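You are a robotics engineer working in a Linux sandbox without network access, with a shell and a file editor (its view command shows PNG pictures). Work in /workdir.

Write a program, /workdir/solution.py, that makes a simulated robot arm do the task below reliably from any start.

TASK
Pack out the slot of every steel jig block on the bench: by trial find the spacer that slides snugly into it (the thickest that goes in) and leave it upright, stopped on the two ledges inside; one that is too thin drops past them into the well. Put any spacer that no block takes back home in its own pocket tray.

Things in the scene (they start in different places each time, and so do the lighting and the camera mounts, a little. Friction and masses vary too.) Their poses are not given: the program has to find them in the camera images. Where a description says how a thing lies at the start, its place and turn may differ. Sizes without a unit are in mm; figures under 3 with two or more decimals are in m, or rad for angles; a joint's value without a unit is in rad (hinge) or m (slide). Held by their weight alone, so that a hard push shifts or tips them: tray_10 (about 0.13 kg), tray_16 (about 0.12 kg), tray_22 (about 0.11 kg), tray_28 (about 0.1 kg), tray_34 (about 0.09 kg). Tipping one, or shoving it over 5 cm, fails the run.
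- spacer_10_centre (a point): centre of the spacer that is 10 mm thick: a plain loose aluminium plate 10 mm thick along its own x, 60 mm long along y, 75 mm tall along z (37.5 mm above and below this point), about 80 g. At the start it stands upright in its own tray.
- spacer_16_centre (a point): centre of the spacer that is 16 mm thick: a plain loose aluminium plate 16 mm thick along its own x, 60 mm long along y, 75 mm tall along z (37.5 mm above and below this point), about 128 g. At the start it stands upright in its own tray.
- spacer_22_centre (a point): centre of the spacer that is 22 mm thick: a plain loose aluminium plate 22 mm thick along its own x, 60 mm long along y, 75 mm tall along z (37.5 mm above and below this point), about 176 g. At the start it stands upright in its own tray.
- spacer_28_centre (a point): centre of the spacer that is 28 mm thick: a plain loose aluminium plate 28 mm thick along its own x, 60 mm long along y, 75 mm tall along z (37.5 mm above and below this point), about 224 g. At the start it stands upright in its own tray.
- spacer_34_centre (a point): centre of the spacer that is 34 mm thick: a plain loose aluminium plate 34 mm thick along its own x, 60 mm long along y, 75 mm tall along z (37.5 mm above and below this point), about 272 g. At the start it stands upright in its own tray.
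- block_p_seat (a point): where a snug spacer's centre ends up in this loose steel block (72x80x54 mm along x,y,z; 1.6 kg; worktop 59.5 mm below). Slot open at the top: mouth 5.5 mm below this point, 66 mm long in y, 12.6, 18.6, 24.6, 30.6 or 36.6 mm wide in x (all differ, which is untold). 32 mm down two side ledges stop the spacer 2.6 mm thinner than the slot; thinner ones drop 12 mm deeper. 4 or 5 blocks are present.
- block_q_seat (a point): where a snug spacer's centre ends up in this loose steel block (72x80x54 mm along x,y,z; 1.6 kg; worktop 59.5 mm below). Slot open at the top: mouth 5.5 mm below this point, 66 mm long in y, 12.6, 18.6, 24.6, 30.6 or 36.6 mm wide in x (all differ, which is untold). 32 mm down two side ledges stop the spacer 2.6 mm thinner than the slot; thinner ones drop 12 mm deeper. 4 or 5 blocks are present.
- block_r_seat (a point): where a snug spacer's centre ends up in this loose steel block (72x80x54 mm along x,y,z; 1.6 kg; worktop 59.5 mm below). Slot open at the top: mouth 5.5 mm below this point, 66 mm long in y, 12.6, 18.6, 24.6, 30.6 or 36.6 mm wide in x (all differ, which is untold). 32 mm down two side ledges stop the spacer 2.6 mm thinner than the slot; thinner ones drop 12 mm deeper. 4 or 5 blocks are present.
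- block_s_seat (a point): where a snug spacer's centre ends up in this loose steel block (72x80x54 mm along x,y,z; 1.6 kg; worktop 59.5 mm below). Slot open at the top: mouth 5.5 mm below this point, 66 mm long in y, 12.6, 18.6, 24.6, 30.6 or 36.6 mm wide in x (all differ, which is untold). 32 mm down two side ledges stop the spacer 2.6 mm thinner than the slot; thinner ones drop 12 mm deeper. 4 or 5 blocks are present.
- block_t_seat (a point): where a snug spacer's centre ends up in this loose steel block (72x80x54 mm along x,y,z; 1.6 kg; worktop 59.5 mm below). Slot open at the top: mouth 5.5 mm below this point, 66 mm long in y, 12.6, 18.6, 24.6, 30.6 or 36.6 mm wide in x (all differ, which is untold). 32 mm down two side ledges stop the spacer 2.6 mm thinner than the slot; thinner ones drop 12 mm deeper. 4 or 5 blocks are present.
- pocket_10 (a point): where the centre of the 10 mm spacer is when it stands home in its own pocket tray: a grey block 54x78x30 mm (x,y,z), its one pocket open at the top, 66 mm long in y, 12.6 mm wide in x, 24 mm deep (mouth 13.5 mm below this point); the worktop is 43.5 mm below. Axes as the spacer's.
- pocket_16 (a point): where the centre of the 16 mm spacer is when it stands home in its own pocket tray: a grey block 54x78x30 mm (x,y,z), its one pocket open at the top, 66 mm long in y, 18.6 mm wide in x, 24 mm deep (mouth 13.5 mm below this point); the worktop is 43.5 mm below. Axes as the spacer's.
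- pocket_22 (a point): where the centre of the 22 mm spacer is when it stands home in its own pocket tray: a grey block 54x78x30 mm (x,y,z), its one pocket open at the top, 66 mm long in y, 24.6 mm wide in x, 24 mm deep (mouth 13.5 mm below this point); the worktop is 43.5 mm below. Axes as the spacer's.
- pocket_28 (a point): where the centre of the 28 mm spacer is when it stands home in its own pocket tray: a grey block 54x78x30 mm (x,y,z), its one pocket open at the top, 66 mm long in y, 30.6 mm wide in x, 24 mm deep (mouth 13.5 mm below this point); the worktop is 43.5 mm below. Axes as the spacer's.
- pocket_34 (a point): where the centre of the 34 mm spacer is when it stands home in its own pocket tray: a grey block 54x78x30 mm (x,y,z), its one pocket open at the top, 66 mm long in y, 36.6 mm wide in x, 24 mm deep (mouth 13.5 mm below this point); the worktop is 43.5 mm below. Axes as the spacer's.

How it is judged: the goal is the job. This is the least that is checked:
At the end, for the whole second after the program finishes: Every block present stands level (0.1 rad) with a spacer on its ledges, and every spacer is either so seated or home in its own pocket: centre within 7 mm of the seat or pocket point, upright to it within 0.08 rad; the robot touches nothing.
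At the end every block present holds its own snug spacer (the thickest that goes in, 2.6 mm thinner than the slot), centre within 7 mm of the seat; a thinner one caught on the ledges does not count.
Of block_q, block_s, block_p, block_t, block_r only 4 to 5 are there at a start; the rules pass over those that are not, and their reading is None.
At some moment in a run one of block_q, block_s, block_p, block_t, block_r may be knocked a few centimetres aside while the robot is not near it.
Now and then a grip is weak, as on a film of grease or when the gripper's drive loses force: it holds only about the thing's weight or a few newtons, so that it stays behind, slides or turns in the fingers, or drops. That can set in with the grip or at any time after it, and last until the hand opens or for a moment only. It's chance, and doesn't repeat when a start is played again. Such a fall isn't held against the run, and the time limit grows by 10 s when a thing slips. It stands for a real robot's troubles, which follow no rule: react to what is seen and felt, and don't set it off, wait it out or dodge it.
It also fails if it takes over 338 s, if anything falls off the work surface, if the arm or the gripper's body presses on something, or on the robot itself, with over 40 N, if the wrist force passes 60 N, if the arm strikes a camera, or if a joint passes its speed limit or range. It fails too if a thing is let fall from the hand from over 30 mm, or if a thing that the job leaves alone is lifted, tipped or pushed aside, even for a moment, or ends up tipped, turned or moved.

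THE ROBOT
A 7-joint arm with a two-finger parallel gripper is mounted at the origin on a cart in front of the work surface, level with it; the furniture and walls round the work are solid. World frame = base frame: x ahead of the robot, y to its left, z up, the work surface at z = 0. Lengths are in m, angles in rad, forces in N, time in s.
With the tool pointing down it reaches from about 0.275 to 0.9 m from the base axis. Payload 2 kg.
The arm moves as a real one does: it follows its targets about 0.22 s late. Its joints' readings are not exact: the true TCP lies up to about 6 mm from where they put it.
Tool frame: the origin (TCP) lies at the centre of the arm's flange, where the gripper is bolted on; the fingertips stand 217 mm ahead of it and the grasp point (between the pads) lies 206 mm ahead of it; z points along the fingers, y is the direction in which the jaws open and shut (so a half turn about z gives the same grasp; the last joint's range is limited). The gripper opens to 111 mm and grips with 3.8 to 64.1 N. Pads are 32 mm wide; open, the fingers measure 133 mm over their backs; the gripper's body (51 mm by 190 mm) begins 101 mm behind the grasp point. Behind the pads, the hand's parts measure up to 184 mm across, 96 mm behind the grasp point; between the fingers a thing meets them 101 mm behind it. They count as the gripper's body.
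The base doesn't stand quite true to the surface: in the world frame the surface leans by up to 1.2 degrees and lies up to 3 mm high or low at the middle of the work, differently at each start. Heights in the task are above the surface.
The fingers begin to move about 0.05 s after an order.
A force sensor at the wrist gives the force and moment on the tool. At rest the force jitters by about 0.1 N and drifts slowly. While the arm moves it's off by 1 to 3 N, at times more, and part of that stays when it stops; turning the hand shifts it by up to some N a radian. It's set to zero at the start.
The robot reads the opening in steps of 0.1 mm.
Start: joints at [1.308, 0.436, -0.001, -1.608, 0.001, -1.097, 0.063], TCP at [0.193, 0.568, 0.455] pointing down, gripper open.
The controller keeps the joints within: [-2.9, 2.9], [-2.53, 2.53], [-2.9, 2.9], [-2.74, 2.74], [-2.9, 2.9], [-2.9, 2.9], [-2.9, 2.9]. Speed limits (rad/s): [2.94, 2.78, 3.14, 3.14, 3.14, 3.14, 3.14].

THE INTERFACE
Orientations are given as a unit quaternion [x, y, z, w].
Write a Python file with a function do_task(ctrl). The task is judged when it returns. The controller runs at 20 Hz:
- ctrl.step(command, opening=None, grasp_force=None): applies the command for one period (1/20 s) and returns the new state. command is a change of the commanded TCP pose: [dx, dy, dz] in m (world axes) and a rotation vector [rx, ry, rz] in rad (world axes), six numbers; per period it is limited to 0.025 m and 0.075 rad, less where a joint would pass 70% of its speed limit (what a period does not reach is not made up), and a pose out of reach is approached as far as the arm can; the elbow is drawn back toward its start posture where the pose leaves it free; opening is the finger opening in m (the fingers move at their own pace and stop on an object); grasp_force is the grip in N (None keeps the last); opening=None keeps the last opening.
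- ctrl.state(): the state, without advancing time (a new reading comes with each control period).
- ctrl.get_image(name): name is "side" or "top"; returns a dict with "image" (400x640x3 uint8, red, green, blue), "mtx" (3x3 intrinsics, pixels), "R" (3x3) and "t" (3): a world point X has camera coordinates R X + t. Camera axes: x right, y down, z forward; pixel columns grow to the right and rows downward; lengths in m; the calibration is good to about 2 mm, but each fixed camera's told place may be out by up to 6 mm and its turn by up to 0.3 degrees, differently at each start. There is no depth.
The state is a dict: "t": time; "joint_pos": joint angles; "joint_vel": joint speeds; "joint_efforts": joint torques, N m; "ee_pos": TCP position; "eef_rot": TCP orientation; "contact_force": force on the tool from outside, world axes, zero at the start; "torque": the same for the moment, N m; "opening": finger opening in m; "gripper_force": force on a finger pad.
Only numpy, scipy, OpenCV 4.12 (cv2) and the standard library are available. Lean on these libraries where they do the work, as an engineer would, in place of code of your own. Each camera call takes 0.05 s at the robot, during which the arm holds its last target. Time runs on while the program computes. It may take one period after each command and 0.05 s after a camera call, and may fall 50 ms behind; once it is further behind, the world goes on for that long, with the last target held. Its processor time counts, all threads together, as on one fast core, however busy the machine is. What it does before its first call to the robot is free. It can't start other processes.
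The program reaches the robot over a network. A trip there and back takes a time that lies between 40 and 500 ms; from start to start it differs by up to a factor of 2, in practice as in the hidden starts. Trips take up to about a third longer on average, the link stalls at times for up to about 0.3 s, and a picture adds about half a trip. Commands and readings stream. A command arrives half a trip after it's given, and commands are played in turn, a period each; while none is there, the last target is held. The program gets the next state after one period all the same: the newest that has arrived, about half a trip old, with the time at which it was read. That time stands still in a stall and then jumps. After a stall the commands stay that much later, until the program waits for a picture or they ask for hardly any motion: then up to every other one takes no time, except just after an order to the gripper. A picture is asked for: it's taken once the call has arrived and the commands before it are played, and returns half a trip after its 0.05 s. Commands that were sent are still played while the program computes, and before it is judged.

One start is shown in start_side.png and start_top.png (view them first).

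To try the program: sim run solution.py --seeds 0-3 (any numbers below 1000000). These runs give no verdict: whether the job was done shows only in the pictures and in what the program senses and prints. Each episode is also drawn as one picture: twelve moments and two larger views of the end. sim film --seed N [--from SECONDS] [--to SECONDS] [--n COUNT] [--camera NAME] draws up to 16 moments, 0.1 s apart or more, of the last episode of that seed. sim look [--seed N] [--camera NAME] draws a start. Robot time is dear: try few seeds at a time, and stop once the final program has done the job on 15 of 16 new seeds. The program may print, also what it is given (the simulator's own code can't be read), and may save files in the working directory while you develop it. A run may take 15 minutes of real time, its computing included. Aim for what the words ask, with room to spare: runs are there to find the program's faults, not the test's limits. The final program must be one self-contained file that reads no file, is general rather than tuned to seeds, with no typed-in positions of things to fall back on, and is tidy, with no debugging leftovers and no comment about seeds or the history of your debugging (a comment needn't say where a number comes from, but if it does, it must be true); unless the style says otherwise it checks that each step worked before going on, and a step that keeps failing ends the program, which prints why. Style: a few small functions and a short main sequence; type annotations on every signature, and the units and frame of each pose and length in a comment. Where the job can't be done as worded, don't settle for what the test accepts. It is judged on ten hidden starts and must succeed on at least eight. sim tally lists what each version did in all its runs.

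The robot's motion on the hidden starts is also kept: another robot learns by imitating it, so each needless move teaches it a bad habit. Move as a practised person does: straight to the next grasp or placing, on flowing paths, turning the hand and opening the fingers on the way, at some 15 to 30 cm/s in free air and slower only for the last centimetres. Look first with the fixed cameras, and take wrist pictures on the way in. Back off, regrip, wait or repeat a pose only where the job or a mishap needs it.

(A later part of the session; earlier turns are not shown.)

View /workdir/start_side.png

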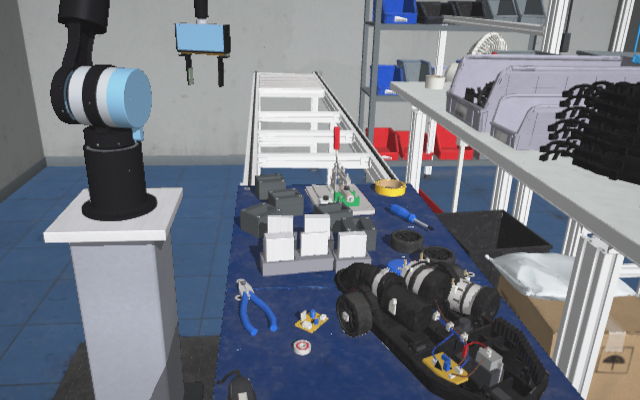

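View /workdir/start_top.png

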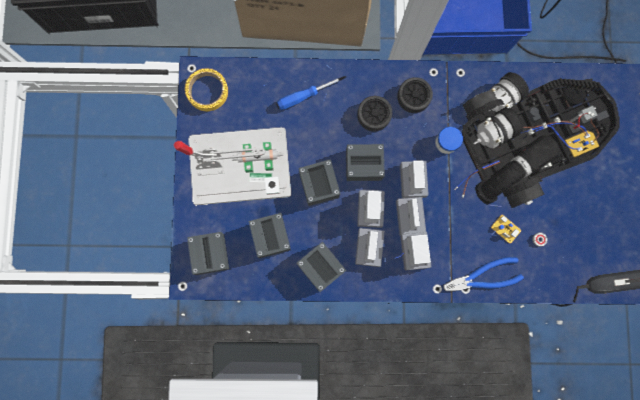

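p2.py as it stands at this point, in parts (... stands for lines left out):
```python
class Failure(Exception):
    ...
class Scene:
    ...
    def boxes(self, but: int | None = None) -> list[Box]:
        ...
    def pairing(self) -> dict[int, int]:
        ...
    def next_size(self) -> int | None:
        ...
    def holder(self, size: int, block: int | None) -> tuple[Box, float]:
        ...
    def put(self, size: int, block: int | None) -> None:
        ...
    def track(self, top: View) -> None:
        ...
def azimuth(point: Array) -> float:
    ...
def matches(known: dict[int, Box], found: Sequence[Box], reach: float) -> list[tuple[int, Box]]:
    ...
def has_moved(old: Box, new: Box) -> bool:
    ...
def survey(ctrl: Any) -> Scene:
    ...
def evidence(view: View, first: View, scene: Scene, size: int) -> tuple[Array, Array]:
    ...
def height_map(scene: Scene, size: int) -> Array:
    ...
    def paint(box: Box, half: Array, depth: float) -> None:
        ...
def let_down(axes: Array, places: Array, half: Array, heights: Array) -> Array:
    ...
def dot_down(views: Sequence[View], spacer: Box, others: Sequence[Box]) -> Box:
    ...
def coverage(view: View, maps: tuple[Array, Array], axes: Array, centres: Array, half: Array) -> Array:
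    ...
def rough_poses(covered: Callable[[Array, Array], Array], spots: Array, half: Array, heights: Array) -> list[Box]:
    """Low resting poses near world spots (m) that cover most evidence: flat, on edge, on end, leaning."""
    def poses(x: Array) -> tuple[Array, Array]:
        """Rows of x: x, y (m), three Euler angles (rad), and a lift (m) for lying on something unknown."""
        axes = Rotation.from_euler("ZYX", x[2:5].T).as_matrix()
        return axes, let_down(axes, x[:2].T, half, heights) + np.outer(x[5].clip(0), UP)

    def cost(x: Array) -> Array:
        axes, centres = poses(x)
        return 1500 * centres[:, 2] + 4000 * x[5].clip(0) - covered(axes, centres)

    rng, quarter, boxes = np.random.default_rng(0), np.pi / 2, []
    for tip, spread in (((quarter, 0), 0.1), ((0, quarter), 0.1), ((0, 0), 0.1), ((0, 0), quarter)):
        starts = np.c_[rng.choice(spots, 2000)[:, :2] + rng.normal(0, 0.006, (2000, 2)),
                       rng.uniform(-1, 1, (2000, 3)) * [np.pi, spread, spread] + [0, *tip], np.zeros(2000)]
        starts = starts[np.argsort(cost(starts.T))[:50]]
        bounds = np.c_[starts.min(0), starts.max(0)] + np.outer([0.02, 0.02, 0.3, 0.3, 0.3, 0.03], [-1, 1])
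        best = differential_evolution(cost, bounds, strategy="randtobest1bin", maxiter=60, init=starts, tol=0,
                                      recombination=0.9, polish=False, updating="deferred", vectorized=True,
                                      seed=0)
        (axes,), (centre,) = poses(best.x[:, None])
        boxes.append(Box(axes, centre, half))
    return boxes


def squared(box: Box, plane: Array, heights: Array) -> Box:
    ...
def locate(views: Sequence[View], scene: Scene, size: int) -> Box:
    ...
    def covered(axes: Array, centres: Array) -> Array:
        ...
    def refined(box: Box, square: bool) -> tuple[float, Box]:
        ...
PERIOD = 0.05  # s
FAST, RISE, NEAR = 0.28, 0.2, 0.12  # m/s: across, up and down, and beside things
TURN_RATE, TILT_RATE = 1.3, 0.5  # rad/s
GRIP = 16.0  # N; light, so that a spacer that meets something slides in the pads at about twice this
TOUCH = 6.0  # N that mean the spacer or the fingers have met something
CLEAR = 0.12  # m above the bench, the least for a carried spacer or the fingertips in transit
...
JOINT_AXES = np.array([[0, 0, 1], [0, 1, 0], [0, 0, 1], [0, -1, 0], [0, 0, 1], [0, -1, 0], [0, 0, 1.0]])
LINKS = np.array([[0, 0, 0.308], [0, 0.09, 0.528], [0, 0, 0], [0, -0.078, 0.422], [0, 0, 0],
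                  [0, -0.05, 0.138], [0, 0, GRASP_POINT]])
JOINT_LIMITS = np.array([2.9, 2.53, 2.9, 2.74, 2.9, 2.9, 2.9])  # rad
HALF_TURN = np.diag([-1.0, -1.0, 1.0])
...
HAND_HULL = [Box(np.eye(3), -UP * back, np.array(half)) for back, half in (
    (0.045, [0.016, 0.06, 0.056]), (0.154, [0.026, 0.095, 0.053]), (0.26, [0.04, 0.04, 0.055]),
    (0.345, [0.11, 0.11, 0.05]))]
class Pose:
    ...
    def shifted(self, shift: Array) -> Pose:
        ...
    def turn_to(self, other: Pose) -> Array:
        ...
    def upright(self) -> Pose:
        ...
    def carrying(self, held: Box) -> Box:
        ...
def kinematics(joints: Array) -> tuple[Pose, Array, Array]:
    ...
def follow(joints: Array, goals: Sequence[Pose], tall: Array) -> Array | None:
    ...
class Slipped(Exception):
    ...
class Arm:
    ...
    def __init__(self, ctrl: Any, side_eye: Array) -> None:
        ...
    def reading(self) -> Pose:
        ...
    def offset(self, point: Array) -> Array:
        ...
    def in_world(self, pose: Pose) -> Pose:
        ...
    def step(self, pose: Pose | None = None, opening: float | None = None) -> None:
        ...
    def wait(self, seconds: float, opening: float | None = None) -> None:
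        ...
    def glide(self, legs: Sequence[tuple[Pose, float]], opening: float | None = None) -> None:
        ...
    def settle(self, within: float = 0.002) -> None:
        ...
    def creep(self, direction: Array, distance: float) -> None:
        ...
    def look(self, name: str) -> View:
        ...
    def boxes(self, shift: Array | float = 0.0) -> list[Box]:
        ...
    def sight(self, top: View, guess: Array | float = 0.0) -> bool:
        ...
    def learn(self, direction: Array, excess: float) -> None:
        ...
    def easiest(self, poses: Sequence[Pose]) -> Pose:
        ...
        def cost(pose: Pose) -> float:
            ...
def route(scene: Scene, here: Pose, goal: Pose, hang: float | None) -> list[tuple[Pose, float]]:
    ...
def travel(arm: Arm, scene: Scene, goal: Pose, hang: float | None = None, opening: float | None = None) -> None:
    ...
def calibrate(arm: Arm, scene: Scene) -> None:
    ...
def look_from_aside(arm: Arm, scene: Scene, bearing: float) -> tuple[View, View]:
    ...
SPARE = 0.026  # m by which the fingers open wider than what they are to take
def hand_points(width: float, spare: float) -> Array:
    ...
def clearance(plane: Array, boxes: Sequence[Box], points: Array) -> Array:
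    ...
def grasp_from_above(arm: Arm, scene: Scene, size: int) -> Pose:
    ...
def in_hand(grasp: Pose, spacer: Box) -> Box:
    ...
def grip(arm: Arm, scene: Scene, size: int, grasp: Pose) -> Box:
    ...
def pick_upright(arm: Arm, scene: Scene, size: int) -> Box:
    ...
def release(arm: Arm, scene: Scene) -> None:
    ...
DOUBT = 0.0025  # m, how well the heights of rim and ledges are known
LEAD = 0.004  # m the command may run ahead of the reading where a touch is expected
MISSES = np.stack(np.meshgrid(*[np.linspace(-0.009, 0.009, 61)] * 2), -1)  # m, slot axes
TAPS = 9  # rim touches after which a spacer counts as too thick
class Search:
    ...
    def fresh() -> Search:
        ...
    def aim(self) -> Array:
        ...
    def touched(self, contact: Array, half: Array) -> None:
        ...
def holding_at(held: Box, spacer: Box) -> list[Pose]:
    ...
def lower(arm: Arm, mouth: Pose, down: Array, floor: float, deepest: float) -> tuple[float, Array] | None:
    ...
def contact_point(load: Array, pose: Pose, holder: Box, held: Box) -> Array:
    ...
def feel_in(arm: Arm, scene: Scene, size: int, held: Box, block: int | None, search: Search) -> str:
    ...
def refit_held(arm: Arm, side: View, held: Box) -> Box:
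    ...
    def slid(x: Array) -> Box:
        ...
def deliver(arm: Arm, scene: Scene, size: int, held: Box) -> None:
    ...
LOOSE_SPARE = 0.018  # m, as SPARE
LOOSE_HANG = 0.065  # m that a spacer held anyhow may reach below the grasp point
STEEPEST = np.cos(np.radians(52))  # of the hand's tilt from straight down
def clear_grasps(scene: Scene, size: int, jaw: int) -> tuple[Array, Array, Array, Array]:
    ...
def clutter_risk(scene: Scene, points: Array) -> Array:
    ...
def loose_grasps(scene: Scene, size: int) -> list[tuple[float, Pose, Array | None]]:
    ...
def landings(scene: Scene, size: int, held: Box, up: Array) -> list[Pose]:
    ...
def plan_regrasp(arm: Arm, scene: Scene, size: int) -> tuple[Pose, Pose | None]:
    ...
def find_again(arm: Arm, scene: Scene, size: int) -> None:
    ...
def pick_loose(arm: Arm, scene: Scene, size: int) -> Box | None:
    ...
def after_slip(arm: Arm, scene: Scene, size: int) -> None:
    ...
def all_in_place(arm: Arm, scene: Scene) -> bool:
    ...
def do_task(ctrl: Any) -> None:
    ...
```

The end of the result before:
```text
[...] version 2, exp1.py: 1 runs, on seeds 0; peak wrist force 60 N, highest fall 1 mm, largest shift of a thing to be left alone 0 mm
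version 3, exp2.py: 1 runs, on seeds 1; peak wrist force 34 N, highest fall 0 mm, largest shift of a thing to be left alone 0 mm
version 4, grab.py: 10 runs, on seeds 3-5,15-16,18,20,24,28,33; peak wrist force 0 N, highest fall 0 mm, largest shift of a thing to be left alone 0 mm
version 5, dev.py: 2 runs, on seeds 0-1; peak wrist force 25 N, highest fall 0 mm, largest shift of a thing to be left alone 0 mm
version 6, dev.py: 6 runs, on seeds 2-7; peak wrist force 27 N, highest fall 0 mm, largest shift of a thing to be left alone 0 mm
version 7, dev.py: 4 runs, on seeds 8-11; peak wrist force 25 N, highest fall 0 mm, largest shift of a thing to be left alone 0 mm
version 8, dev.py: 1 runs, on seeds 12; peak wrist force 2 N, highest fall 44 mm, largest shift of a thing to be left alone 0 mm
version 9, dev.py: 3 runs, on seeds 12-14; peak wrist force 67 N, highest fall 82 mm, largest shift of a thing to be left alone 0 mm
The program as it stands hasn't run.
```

```bash
cd /workdir && sed -n '718,755p' p2.py; ls; ls data | tail -30
```

```text

def deliver(arm: Arm, scene: Scene, size: int, held: Box) -> None:
    """Try the held spacer in its likeliest block until one takes it; else put it back home."""
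    search = Search.fresh()
    for _ in range(8):
        block, outcome = scene.pairing().get(size), "astray"
        holder, floor = scene.holder(size, block)
        if block not in scene.astray:
            outcome = feel_in(arm, scene, size, held, block, search)
        if outcome in ("sank", "caught"):  # also what a spacer that slides in the fingers feels like
            side = arm.look("side")
            if stands_at(side, seated(holder, size, floor), scene.boxes(size) + arm.boxes()):
                outcome = "seated"
        print(f"spacer {size}, {'home' if block is None else f'block {block}'}: {outcome}")
        if outcome == "seated":
            scene.put(size, block)
            release(arm, scene)
            return
        was, held = held, refit_held(arm, look_from_aside(arm, scene, azimuth(holder.centre))[1], held)
        scene.astray.discard(block)
        if held is not was or scene.holder(size, block)[0] is not holder:
            search = Search.fresh()
        elif outcome == "sank" or search.taps >= TAPS:
            search = Search.fresh()
            if block is not None:  # too thin or too thick, and so are all beyond it
                scene.misfit[block, slice(size + 1) if outcome == "sank" else slice(size, None)] += 1
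    raise Failure(f"spacer {size} will not go in anywhere")


# ---------------------------------------------------------------- getting a loose spacer back

LOOSE_SPARE = 0.018  # m, as SPARE
LOOSE_HANG = 0.065  # m that a spacer held anyhow may reach below the grasp point
STEEPEST = np.cos(np.radians(52))  # of the hand's tilt from straight down


def clear_grasps(scene: Scene, size: int, jaw: int) -> tuple[Array, Array, Array, Array]:
    """Random grasps along one of a spacer's own axes that touch nothing else.
data
dev.py
drop.py
exp1.py
exp2.py
fit.py
grab.py
kin.py
kin2.py
lib.py
looks
p1.py
p2.py
per.py
pics
probe.py
replay.py
show.py
show2.py
show3.py
start_side.png
start_top.png
t1.py
t10.py
t11.py
t2.py
t3.py
t4.py
t5.py
t6.py
t7.py
t8.py
t9.py
wrap.py
z1.png
z2.png
r24624.pkl
r24677.loc
r24677.pkl
r24695.pkl
r24903.pkl
r24967.pkl
r28411.pkl
r28458.pkl
r28623.pkl
r28672.pkl
r31804.loc
r31804.pkl
r33135.loc
r33135.pkl
r33780.loc
r33780.pkl
r33792.loc
r33792.pkl
s0.pkl
s1.pkl
s15.pkl
s16.pkl
s18.pkl
s20.pkl
s24.pkl
s28.pkl
s3.pkl
s33.pkl
s4.pkl
s5.pkl
```

```bash
cd /workdir && python3 - <<'E'
s=open('p2.py').read()
s=s.replace("for tip, spread in (((quarter, 0), 0.1), ((0, quarter), 0.1), ((0, 0), 0.1), ((0, 0), quarter)):","for tip, spread in itertools.product(((quarter, 0), (0, quarter), (0, 0)), (0.1, 0.5, 1.0)):")
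s=s.replace('''flat, on edge, on end, leaning."""''','''flat, on edge, on end, or leaning."""''')
open('p2.py','w').write(s)
E
OMP_NUM_THREADS=1 python3 replay.py r24677 r24574 r31804 r33780 r33135 r33792
```

View /workdir/z1.png

```text
locate [ 0.42  0.37  0.33  0.65  0.38  0.42  0.83  0.83  0.82  0.47  0.47  0.21  0.59  0.47  0.58  0.72  0.74  0.74  0.92  0.92  0.19  0.37 -0.04  0.26  0.34]
r24677 1 [ 0.392 -0.273  0.036] [-0.005 -0.019  1.   ] 3.3968585499999997
  tall 158 [0.61 0.09 0.06] [0.63 0.14 0.19]
  grasps 1641 [(np.float64(13.24), None), (np.float64(13.22), None)] 0.9003113279999999
plan [ 0.394 -0.272  0.055] [-0.092 -0.014 -0.996] None
  plan time 0.955156465
locate [0.36 0.26 0.63 0.46 0.37 0.51 0.73 0.63 0.67 0.13 0.13 0.32 0.23 0.23 0.23 0.29 0.33 0.33 0.75 0.75 0.18 0.19 0.06 0.12]
r24574 3 [ 0.44  -0.377  0.045] [0.005 0.009 1.   ] 3.756528778
  tall 171 [ 0.58 -0.62  0.07] [0.63 0.14 0.31]
  grasps 1684 [(np.float64(13.24), None), (np.float64(13.22), None)] 0.6278748780000001
plan [ 0.442 -0.378  0.065] [-0.092  0.011 -0.996] None
  plan time 0.8632831579999998
locate [ 1.68  1.7   1.7   0.67  1.2   1.58  1.03  1.19  1.58  1.55  1.55  1.55  0.5   1.58  1.55  0.67  0.58  1.55 -0.02 -0.01  0.32  0.33  0.07  0.26  0.22]
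r31804 0 [ 0.515 -0.114  0.012] [-0.991 -0.004  0.131] 3.0024641369999987
  tall 206 [ 0.58 -0.62  0.06] [0.63 0.14 0.3 ]
  grasps 88 [(np.float64(5.91), array([-1., -0., -0.])), (np.float64(5.88), array([-1., -0., -0.]))] 0.5169250400000003
plan [ 0.512 -0.114  0.021] [ 0.027 -0.008 -1.   ] [-1. -0. -0.]
place [ 0.592 -0.163  0.069] [ 0.    -0.11  -0.994]
  plan time 0.612030249
locate [ 1.69  1.69  1.69  0.52  1.11  1.63  0.86  1.    1.62  1.73  1.72  1.73  0.39  1.74  1.73  0.46  0.9   1.73 -0.02 -0.02  0.32  0.33  0.07  0.27  0.24]
r33780 0 [ 0.488 -0.161  0.004] [-1.    -0.008  0.016] 2.3562604150000013
  tall 206 [ 0.58 -0.62  0.06] [0.63 0.14 0.3 ]
  grasps 265 [(np.float64(7.42), array([0., 0., 1.])), (np.float64(7.41), array([0., 0., 1.]))] 0.3878884659999997
plan [ 0.492 -0.161  0.02 ] [-0.616 -0.022 -0.787] [0. 0. 1.]
place [ 0.58  -0.151  0.096] [ 0.618 -0.489 -0.616]
  plan time 0.8343723070000024
locate [ 0.3   0.34  0.77  0.7   0.76  0.88  0.93  0.93  0.94  0.36  0.37  0.92  0.67  0.63  0.9   0.86  0.86  0.89  0.91 -0.03  0.35  0.31  0.37  0.26  0.13]
r33780 0 [ 0.405 -0.192  0.094] [-0.085 -0.071  0.994] 3.902385894000002
  tall 206 [ 0.58 -0.62  0.06] [0.63 0.14 0.3 ]
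  grasps 2046 [(np.float64(13.23), None), (np.float64(13.22), None)] 0.6838083330000018
plan [ 0.403 -0.189  0.13 ] [ 0.07  -0.05  -0.996] None
  plan time 0.738129567999998
locate [ 1.7   1.7   1.7   1.01  1.28  1.37  0.98  1.16  1.53  1.78  1.78  1.78  0.62  0.95  1.78  0.68  1.77  1.78 -0.14 -0.14  0.02 -0.15 -0.16  0.11 -0.07]
r33135 2 [0.499 0.004 0.014] [-1.     0.013 -0.011] 2.9812559920000012
  tall 170 [0.62 0.1  0.07] [0.64 0.15 0.2 ]
  grasps 842 [(np.float64(6.21), array([-1., -0., -0.])), (np.float64(6.17), array([-1., -0., -0.]))] 0.9043380939999999
plan [0.503 0.005 0.02 ] [ 0.087  0.046 -0.995] [-1. -0. -0.]
place [ 0.448 -0.062  0.075] [-0.028  0.117 -0.993]
  plan time 1.059766063999998
locate [ 1.05  1.05  1.05  1.13  1.49  1.4   0.99  1.51  1.4   1.22  1.23  1.23  0.66  1.15  1.21  0.75  1.11  1.09  0.04  0.03  0.28  0.26  0.36  0.23 -0.03]
r33792 0 [0.461 0.071 0.027] [-0.701  0.416  0.58 ] 3.5913024070000006
  tall 222 [ 0.58 -0.62  0.06] [0.63 0.15 0.3 ]
  grasps 310 [(np.float64(7.58), array([0., 0., 1.])), (np.float64(7.49), array([0., 0., 1.]))] 1.1432916780000042
plan [0.465 0.066 0.033] [-0.165 -0.735 -0.658] [0. 0. 1.]
place [0.423 0.114 0.082] [-0.107 -0.021 -0.994]
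  plan time 1.3901614339999995
```

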